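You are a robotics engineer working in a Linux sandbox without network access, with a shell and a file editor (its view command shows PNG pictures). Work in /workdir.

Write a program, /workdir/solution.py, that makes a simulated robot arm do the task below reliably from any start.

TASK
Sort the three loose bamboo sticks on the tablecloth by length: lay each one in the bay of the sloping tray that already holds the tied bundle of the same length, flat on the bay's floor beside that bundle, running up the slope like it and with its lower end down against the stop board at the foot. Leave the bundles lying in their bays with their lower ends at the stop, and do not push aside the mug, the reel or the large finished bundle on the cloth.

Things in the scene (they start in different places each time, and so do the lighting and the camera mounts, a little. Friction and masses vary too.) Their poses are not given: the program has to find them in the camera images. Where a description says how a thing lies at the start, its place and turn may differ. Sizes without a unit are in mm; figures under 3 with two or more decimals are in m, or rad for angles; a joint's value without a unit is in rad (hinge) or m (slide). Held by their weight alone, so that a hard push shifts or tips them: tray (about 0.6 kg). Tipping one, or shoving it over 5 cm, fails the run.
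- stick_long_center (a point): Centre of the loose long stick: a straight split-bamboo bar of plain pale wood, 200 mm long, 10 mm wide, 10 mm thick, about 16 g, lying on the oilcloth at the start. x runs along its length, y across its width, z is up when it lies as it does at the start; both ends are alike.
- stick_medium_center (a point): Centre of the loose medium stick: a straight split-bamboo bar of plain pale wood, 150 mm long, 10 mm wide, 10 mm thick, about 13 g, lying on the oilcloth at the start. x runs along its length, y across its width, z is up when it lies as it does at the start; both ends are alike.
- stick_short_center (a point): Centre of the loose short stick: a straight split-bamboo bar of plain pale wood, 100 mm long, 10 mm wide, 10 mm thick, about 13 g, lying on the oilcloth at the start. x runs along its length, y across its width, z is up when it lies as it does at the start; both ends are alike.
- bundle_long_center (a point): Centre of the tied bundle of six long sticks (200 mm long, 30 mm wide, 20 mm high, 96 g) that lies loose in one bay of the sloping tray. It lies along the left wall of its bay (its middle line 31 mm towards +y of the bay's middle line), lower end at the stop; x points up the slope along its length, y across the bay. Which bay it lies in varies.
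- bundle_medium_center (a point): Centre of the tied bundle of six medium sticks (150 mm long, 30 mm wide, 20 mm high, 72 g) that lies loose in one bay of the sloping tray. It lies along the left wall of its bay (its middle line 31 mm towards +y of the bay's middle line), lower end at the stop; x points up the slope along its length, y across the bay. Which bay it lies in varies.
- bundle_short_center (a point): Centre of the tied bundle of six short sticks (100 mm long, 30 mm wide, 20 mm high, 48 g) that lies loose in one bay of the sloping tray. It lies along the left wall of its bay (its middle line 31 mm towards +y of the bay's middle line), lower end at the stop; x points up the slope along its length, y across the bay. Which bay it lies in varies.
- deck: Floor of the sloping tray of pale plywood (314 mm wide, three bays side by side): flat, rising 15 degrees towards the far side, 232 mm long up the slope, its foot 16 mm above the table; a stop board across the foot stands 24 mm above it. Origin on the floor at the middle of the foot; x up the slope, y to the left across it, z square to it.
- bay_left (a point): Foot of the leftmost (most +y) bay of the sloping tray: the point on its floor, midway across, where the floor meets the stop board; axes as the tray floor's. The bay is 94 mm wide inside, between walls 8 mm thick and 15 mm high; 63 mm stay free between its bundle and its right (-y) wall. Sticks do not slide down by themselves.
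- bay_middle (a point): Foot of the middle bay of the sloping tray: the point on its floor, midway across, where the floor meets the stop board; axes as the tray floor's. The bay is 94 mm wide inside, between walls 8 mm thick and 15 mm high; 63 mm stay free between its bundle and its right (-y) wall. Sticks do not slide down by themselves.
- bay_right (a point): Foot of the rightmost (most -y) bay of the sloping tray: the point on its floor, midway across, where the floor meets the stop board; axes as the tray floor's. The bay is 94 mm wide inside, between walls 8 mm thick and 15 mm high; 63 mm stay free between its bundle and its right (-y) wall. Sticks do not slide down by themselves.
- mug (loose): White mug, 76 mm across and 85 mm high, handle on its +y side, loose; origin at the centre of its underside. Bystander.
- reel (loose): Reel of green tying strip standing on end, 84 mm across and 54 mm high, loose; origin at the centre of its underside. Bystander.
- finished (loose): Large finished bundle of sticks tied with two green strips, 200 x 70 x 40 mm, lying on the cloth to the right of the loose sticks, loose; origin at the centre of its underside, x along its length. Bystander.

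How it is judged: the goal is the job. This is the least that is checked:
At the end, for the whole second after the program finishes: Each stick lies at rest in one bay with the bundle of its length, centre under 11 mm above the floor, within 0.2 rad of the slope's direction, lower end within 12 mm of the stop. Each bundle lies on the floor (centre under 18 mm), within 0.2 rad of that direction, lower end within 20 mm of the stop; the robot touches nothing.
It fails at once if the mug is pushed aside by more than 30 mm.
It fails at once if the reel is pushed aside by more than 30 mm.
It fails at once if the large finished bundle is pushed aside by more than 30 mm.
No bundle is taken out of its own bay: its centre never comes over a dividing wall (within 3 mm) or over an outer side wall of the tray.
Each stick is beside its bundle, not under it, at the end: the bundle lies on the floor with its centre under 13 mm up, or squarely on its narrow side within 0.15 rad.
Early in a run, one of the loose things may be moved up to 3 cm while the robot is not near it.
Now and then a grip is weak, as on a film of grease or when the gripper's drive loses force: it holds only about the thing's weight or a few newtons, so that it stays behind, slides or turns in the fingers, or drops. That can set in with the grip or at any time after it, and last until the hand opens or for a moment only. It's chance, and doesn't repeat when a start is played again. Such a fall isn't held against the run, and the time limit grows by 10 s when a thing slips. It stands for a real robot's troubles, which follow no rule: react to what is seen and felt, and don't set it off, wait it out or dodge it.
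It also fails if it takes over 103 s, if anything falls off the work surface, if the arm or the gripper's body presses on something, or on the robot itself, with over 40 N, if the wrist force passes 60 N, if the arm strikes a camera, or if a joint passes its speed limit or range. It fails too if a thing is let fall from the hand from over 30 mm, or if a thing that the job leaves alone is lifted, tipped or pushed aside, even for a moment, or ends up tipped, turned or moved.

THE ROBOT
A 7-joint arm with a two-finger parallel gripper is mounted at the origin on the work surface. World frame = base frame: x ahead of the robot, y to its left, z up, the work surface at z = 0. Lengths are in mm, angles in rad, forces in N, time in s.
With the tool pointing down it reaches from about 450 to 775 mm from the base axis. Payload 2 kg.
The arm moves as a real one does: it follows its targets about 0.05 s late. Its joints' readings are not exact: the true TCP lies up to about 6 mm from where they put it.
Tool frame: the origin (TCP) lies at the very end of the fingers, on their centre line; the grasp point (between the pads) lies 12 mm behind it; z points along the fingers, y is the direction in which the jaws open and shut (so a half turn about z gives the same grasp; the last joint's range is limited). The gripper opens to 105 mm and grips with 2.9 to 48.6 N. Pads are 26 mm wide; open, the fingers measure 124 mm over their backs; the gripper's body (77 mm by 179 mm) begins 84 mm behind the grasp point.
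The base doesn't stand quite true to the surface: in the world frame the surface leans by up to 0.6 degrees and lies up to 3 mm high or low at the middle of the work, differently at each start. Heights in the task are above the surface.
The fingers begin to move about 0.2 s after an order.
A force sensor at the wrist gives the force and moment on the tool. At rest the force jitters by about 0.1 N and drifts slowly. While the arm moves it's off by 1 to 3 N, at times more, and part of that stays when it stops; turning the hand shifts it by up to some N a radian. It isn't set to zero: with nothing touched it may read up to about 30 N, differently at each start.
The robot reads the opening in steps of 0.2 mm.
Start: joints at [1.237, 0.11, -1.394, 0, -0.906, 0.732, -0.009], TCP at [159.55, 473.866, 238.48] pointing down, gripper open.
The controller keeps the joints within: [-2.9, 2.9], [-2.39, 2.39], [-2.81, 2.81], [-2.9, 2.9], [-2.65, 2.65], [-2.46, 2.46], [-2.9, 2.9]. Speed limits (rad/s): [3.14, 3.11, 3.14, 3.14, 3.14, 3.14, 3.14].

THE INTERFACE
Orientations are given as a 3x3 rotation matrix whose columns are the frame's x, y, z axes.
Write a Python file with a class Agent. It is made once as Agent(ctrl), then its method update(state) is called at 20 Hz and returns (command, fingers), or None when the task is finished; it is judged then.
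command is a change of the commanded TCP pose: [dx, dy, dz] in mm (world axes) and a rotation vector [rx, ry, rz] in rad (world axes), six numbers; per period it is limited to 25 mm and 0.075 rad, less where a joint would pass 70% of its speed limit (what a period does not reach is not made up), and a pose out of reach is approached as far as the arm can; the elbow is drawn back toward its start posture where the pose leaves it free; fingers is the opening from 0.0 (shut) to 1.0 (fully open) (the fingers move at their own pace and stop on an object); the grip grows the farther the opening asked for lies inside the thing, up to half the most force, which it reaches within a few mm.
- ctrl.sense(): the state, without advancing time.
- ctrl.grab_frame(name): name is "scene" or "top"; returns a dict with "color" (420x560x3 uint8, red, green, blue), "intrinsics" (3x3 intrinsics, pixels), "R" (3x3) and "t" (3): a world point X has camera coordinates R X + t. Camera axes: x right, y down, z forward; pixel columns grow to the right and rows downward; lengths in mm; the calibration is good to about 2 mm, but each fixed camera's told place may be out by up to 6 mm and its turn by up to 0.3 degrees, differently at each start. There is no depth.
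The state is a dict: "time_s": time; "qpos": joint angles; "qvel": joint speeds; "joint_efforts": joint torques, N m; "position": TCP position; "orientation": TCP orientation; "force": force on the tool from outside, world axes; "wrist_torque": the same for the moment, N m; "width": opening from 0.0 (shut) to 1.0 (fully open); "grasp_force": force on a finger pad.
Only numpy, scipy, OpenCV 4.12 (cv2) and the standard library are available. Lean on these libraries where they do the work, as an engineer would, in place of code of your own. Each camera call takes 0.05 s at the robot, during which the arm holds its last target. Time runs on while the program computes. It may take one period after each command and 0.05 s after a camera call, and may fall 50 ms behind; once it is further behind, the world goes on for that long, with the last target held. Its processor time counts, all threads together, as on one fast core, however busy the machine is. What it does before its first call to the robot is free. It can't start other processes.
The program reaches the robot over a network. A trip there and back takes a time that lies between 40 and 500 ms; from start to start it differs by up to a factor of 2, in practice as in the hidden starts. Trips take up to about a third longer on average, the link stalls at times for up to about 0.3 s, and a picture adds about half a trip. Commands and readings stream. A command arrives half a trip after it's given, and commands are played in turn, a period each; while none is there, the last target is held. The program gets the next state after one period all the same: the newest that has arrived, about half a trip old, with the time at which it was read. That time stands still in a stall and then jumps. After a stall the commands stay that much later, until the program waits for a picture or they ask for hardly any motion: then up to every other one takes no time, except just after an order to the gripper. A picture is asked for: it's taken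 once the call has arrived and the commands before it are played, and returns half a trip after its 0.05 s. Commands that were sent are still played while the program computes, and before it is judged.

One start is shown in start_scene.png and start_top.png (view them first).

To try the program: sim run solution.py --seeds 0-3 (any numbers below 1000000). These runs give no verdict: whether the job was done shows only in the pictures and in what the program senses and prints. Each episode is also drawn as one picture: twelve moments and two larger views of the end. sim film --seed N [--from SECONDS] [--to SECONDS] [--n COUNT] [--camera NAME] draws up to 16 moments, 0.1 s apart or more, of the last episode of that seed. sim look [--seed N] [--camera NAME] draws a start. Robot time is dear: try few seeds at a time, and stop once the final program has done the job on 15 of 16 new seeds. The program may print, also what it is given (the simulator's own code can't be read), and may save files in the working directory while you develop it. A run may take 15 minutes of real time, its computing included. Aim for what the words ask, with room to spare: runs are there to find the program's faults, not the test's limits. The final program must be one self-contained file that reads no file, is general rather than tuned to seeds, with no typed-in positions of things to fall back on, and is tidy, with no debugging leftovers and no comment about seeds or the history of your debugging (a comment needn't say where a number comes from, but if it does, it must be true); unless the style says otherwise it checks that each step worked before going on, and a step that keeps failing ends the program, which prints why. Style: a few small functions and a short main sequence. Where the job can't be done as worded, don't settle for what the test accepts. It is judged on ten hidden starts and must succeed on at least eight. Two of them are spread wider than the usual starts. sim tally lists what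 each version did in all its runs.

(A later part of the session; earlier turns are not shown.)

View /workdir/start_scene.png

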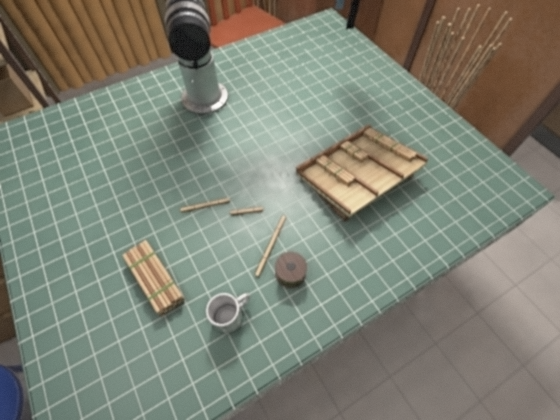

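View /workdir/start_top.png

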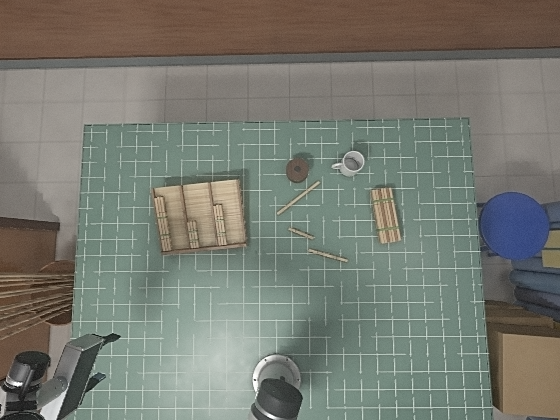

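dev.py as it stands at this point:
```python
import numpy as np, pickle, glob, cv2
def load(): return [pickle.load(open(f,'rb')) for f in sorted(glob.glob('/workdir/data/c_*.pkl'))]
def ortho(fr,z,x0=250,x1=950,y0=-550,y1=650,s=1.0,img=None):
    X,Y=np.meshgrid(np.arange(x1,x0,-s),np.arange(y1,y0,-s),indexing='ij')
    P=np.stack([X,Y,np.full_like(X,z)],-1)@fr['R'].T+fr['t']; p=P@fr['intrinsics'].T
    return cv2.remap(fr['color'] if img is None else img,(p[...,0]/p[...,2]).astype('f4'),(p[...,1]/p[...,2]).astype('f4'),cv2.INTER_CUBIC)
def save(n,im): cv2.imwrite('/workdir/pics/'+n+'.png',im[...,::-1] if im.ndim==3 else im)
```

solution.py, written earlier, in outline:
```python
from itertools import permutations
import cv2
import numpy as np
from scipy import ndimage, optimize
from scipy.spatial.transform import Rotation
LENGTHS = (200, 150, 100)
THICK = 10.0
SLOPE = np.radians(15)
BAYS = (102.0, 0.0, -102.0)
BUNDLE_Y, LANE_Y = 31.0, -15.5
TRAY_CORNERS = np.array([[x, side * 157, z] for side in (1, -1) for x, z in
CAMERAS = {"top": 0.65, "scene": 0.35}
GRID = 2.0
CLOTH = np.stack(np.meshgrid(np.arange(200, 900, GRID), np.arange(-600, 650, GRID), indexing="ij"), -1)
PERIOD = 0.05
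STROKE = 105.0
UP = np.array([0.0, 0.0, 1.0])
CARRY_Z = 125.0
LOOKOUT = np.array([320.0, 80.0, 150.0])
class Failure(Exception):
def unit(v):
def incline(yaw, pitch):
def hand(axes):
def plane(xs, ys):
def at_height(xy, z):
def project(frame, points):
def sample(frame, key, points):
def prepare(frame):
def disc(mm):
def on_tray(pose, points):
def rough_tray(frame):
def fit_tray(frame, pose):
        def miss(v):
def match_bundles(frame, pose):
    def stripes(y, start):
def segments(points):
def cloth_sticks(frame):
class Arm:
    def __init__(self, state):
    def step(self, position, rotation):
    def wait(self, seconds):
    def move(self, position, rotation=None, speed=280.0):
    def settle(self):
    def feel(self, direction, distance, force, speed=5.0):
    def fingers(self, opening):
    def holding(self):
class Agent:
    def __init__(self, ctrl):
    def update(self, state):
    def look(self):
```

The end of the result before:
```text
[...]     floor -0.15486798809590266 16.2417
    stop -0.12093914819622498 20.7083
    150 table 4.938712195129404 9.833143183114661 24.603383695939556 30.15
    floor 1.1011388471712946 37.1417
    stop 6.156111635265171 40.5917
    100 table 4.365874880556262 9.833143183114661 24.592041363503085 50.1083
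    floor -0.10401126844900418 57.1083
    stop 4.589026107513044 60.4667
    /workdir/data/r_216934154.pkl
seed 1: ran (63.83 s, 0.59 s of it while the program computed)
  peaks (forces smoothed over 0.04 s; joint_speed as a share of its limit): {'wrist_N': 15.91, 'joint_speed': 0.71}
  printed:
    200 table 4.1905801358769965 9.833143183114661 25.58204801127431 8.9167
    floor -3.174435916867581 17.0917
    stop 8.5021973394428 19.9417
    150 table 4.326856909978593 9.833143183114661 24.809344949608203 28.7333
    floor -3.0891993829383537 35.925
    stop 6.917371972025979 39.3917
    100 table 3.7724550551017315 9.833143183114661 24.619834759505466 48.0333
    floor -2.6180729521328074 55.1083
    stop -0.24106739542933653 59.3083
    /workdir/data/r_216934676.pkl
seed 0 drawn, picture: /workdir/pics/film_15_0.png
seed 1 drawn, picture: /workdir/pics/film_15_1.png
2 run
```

```bash
cd /workdir; cat > show.py <<'E'
from dev import *
import sys
rows=[]
for f in sys.argv[1:]:
    L,P=pickle.load(open(f,'rb'))
    for n in('top','scene'):
        ims=[ortho(p[2],40,150,800,-150,480,s=1.5) for p in P if p[0]==n]
        rows.append(np.hstack([ims[i] for i in(0,1,3,5,-1)]))
save('s',np.vstack(rows))
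E
python3 show.py data/r_*
```

View /workdir/pics/s.png

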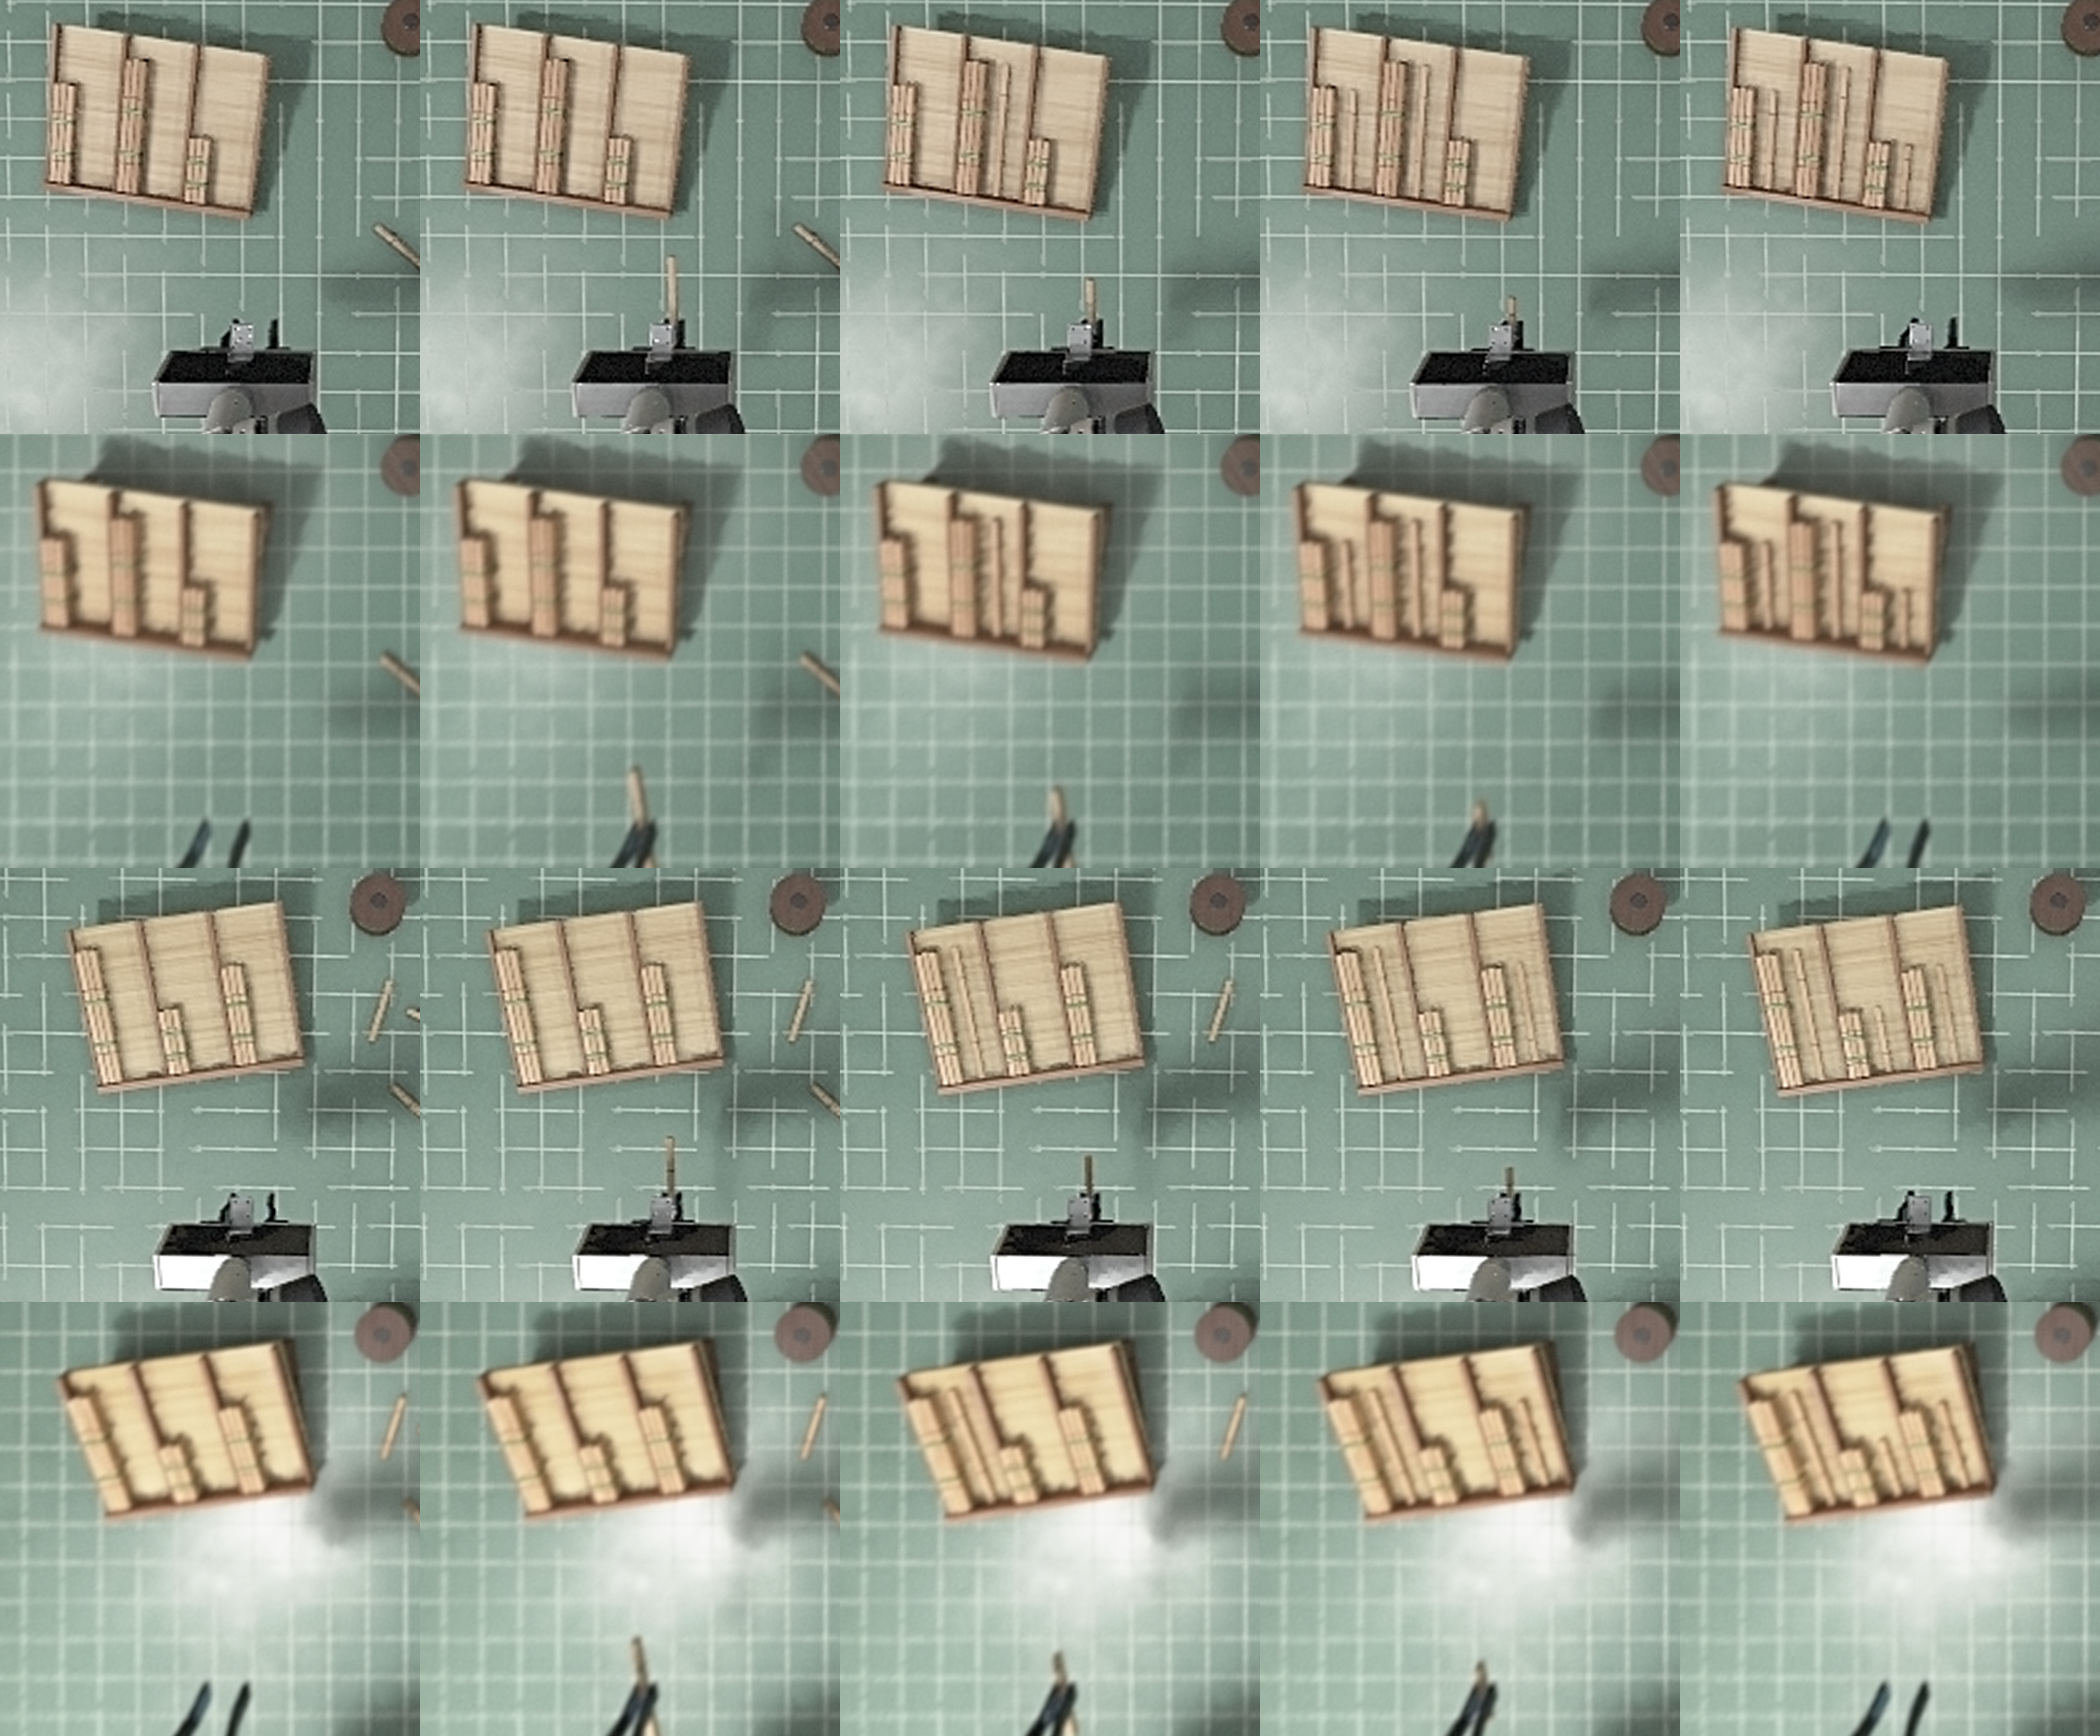

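```bash
cd /workdir; cat > t3.py <<'E'
from dev import *
import solution as S, sys
np.set_printoptions(precision=2,suppress=True,linewidth=200)
rows=[]
G=S.at_height(S.plane(np.arange(270,-50,-1.),np.arange(200,-200,-1.)),8.)
for f in sys.argv[1:]:
    L,P=pickle.load(open(f,'rb'))
    for n in('top','scene'):
        F=[S.prepare(p[2]) for p in P if p[0]==n][::2]
        q0=S.rough_tray(S.prepare(P[0][2])); q=[S.fit_tray(x,q0) for x in F]; print(n,(np.array(q)-q[0]).ravel()*np.tile([1,1,100],4))
        I=[S.sample(x,'log',S.on_tray(k,G)) for x,k in zip(F,q)]
        rows.append(np.hstack([np.clip(128+500*cv2.GaussianBlur(I[i]-I[j],(0,0),1.5),0,255).astype('u1') for i,j in((1,0),(2,1),(3,2),(3,0))]))
    for p in P[::2]: print(p[1]['time_s'],p[1]['position'],p[1]['qpos'])
    v=np.array([l[0]['qvel'] for l in L]); i=np.abs(v).max(1); print([(round(L[k][0]['time_s'],1),int(np.abs(v[k]).argmax())) for k in np.flatnonzero(i>2.0)])
save('s',np.vstack(rows))
for st,p,o in L[290:430:2]: print('%.2f'%st['time_s'],p,st['position']-p,st['force']-L[330][0]['force'],round(st['width']*105,1),round(st['grasp_force'],1))
E
python3 t3.py data/r_*
```

View /workdir/pics/s.png

```text
top [ 0.    0.    0.   -2.3   0.8  -0.05 -3.94  0.71  0.5  -5.82  1.81 -0.36]
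scene [ 0.    0.    0.   -0.7   0.78 -0.38 -4.26  0.94  0.53 -6.19  1.87 -0.3 ]
2.175 [320.09  79.48 151.24] [ 0.35 -0.6  -2.18 -0.09 -0.99  0.32  0.36]
11.55 [320.05  80.77 151.8 ] [ 0.35 -0.6  -2.18 -0.09 -0.99  0.32  0.36]
23.9417 [320.5   81.52 152.78] [ 0.35 -0.59 -2.17 -0.09 -1.    0.32  0.36]
32.5 [320.16  82.43 152.03] [ 0.35 -0.6  -2.18 -0.09 -0.98  0.33  0.36]
43.875 [320.29  81.65 152.89] [ 0.35 -0.59 -2.17 -0.09 -1.    0.31  0.36]
52.9167 [318.6   81.97 151.34] [ 0.35 -0.59 -2.17 -0.09 -1.    0.32  0.36]
63.35 [321.96  80.83 153.07] [ 0.35 -0.6  -2.17 -0.09 -0.99  0.32  0.36]
[(25.0, 6), (25.1, 6), (25.1, 6), (25.2, 6), (25.2, 6), (31.7, 6), (31.8, 6), (31.8, 6), (31.8, 6), (31.8, 6), (31.8, 6), (45.0, 6), (45.1, 6), (45.1, 6), (45.2, 6), (45.2, 6), (45.2, 6), (45.3, 6), (52.0, 6), (52.0, 6), (52.1, 6), (52.1, 6), (52.2, 6), (52.2, 6), (52.3, 6), (52.3, 6)]
top [ 0.    0.    0.   -1.34 -0.58  0.64 -3.09 -0.36 -0.09 -5.73 -0.5  -0.28]
scene [ 0.    0.    0.   -1.36 -0.44  0.54 -3.03 -0.09 -0.24 -5.63 -0.28 -0.49]
2.1667 [319.84  79.28 150.67] [ 0.35 -0.6  -2.18 -0.09 -0.99  0.32  0.36]
11.6417 [320.48  79.71 151.99] [ 0.34 -0.6  -2.17 -0.09 -0.99  0.32  0.36]
23.1417 [321.17  81.53 152.8 ] [ 0.35 -0.59 -2.17 -0.09 -1.    0.32  0.36]
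30.9583 [320.25  81.9  151.98] [ 0.35 -0.6  -2.18 -0.09 -0.98  0.33  0.36]
42.3667 [322.04  80.86 153.16] [ 0.34 -0.6  -2.17 -0.09 -0.99  0.32  0.36]
50.2667 [320.55  81.3  152.48] [ 0.35 -0.6  -2.17 -0.09 -0.99  0.32  0.36]
62.2667 [322.24  81.58 153.14] [ 0.34 -0.6  -2.17 -0.09 -0.99  0.32  0.36]
[(24.0, 6), (24.1, 6), (24.1, 6), (24.2, 6), (24.2, 6), (30.2, 6), (30.2, 6), (30.3, 6), (30.3, 6), (30.4, 6), (30.4, 6)]
15.47 [602.87 275.11  55.32] [-0.68  0.26  1.54] [-0.2  -0.24  0.14] 9.8 24.3
15.53 [603.   275.13  54.84] [-0.81  0.27  1.69] [-0.27  0.   -0.01] 9.8 24.3
15.69 [603.13 275.15  54.35] [-0.72  0.    1.38] [-0.27 -0.   -0.2 ] 9.8 24.3
15.78 [603.26 275.16  53.87] [-0.66 -0.29  1.41] [-0.33 -0.03 -0.23] 9.8 24.3
15.88 [603.39 275.18  53.39] [-0.76 -0.35  1.38] [-0.43 -0.05  0.02] 9.8 24.3
15.98 [603.51 275.2   52.9 ] [-0.86 -0.34  1.35] [-0.37 -0.11  0.11] 9.8 24.3
16.09 [603.64 275.22  52.42] [-1.01 -0.35  1.27] [-0.54 -0.29 -0.01] 9.8 24.3
16.19 [603.77 275.23  51.94] [-0.69 -0.1   1.4 ] [-0.36 -0.11  0.05] 9.8 24.3
16.29 [603.9  275.25  51.46] [-0.52  0.09  1.45] [-0.25  0.08  0.19] 9.8 24.3
16.38 [604.03 275.27  50.97] [-0.49  0.21  1.55] [-0.21 -0.09  0.1 ] 9.8 24.3
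16.49 [604.15 275.29  50.49] [-0.45  0.3   1.5 ] [-0.44 -0.08  0.11] 9.8 24.3
16.58 [604.28 275.31  50.01] [-0.46  0.37  1.54] [-0.35 -0.08 -0.02] 9.8 24.3
16.69 [604.41 275.32  49.52] [-0.49  0.39  1.44] [-0.2  -0.13  0.24] 9.8 24.3
16.78 [604.54 275.34  49.04] [-0.52  0.46  1.5 ] [-0.39 -0.03  0.04] 9.8 24.3
16.89 [604.67 275.36  48.56] [-0.53  0.55  1.45] [-0.16 -0.05  0.03] 9.8 24.3
16.99 [604.8  275.38  48.07] [-0.24  0.72  1.82] [-0.64 -0.15  0.66] 9.8 24.3
17.09 [604.49 275.33  49.24] [0.15 0.8  0.45] [-3.07 -1.33  5.06] 9.8 26.5
17.18 [603.37 275.18  53.46] [ 1.38  0.99 -3.8 ] [-2.91 -1.39  7.49] 9.8 27.6
17.29 [603.37 275.18  53.46] [ 1.41  1.02 -3.82] [-3.05 -1.82  6.61] 9.8 27.2
17.38 [603.37 275.18  53.46] [ 1.74  1.21 -3.01] [-0.12 -0.14 -0.5 ] 9.8 24.3
17.48 [603.37 275.18  53.46] [ 2.15  1.46 -1.63] [0. 0. 0.] 9.8 24.3
17.58 [603.37 275.18  53.46] [ 1.89  1.27 -0.85] [-0.23  0.   -0.1 ] 9.8 24.3
17.69 [603.37 275.18  53.46] [ 1.46  0.95 -0.04] [-0.16  0.26 -0.1 ] 9.8 24.3
17.79 [603.08 275.14  53.38] [1.42 0.83 0.62] [-0.17  0.08 -0.06] 9.8 24.3
17.88 [602.51 275.06  53.23] [1.84 0.76 1.04] [-0.03  0.11  0.17] 9.8 24.3
17.98 [601.93 274.98  53.07] [2.3  0.76 1.46] [-0.28  0.06 -0.18] 9.8 24.3
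18.07 [601.93 274.98  53.07] [2.39 0.8  2.15] [-0.03  0.27  0.2 ] 9.8 24.3
18.18 [601.93 274.98  53.07] [2.32 0.75 2.87] [-0.02  0.03  0.33] 9.8 24.3
18.29 [601.36 274.9   52.92] [1.85 0.31 2.14] [-0.14 -0.06 -0.22] 9.8 24.3
18.39 [600.78 274.82  52.76] [1.86 0.06 1.73] [ 0.11 -0.12  0.02] 9.8 24.3
18.49 [600.21 274.74  52.61] [ 1.26 -0.46  0.89] [-0.5   0.11  0.28] 9.8 24.3
18.59 [599.64 274.66  52.45] [ 1.16 -0.69  0.79] [-0.22  0.07 -0.12] 9.8 24.3
18.68 [599.06 274.58  52.3 ] [ 1.62 -0.92  0.92] [-0.02 -0.3   0.13] 9.8 24.3
18.77 [598.49 274.5   52.14] [ 2.   -1.16  1.01] [-0.27  0.01  0.04] 9.8 24.3
18.89 [597.91 274.42  51.99] [ 2.13 -1.26  1.  ] [-0.14 -0.4   0.17] 9.8 24.3
18.98 [597.34 274.34  51.83] [ 1.77 -0.81  0.96] [-0.4   0.05 -0.  ] 9.8 24.3
19.08 [596.77 274.26  51.67] [ 1.5  -0.21  0.91] [-0.1  -0.24 -0.07] 9.8 24.3
19.19 [596.19 274.18  51.52] [1.34 0.15 0.91] [-0.25 -0.18 -0.01] 9.8 24.3
19.27 [595.62 274.1   51.36] [1.49 0.31 0.97] [-0.03 -0.24 -0.04] 9.8 24.3
19.39 [595.04 274.02  51.21] [1.28 0.39 0.9 ] [ 0.09 -0.29 -0.1 ] 9.8 24.3
19.48 [594.47 273.94  51.05] [1.38 0.37 0.95] [-0.19 -0.34 -0.06] 9.8 24.3
19.59 [593.9  273.86  50.9 ] [1.32 0.44 0.94] [-0.2  -0.27 -0.01] 9.8 24.3
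19.69 [593.32 273.78  50.74] [1.27 0.41 0.92] [-0.37 -0.23  0.19] 9.8 24.3
19.79 [592.75 273.7   50.59] [1.34 0.46 0.95] [ 0.43 -0.26 -0.01] 9.8 24.3
19.89 [592.17 273.62  50.43] [1.86 0.55 1.23] [1.17 0.03 0.24] 9.8 24.3
19.99 [594.78 273.98  48.42] [-1.05  0.16  3.32] [ 1.5  -0.25  0.43] 9.8 24.3
20.08 [595.66 274.1   47.75] [-2.51 -0.1   3.83] [ 1.36 -0.21  0.89] 9.8 24.3
20.19 [595.66 274.1   47.75] [-2.67 -0.15  3.31] [2.52 0.65 2.28] 9.8 24.3
20.29 [595.66 274.1   47.75] [-2.95 -0.29  0.73] [1.62 0.34 0.56] 9.8 24.3
20.38 [595.66 274.1   47.75] [-2.78 -0.21  0.13] [-0.02 -0.06  0.06] 9.8 24.3
20.48 [595.66 274.1   47.75] [-2.34  0.04  0.02] [-0.14 -0.07 -0.21] 9.8 24.3
20.59 [595.66 274.1   47.75] [-1.5   0.55  0.21] [-0.24 -0.43  0.12] 9.8 24.3
20.68 [595.66 274.1   47.75] [-0.91  0.87  0.44] [-0.27 -0.19  0.37] 14.7 0.0
20.77 [595.66 274.1   47.75] [-0.54  1.05  0.56] [-0.29 -0.22  0.35] 17.5 0.0
20.89 [595.66 274.1   47.75] [-0.31  1.21  0.64] [-0.43 -0.32  0.18] 17.9 0.0
20.98 [595.66 274.1   47.75] [-0.23  1.21  0.63] [-0.31 -0.16  0.27] 18.1 0.0
21.08 [595.22 274.04  49.41] [ 0.29  1.34 -0.99] [-0.34 -0.18  0.18] 18.1 0.0
21.18 [591.96 273.59  61.69] [  3.59   1.74 -13.25] [-0.4  -0.14 -0.03] 18.1 0.0
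21.28 [586.68 272.85  81.56] [  8.96   1.81 -33.15] [-0.   -0.05 -0.03] 18.1 0.0
21.39 [581.41 272.12 101.43] [ 11.4    0.58 -47.45] [-0.26 -0.09 -1.29] 18.1 0.0
21.48 [578.15 271.66 113.71] [ 10.71  -1.96 -41.72] [-0.13 -0.3  -1.4 ] 18.1 0.0
21.58 [576.61 270.78 115.51] [  9.62  -3.18 -19.55] [-1.11 -0.65  0.64] 18.1 0.0
21.68 [567.9  264.31 116.68] [14.88  3.77 -3.55] [ 0.32 -0.26  1.69] 18.1 0.0
21.79 [551.08 251.8  118.94] [29.62 17.89 -0.31] [0.29 0.58 0.35] 18.1 0.0
21.88 [527.3  234.12 122.14] [47.86 32.93 -3.53] [ 0.85 -0.4   0.53] 18.1 0.0
21.98 [498.17 212.46 126.06] [60.76 45.94 -7.28] [-0.06 -0.59 -0.28] 23.8 0.0
22.08 [465.67 188.31 130.42] [67.98 55.29 -8.23] [1.01 0.49 0.04] 38.7 0.0
22.19 [432.04 163.3  134.94] [70.53 58.41 -8.22] [ 0.31  0.93 -0.37] 41.7 0.0
22.29 [399.54 139.14 139.31] [70.68 58.65 -7.97] [0.66 0.54 0.39] 41.9 0.0
22.39 [370.41 117.48 143.22] [66.12 54.8  -7.04] [-0.26  0.32 -0.18] 42.1 0.0
```

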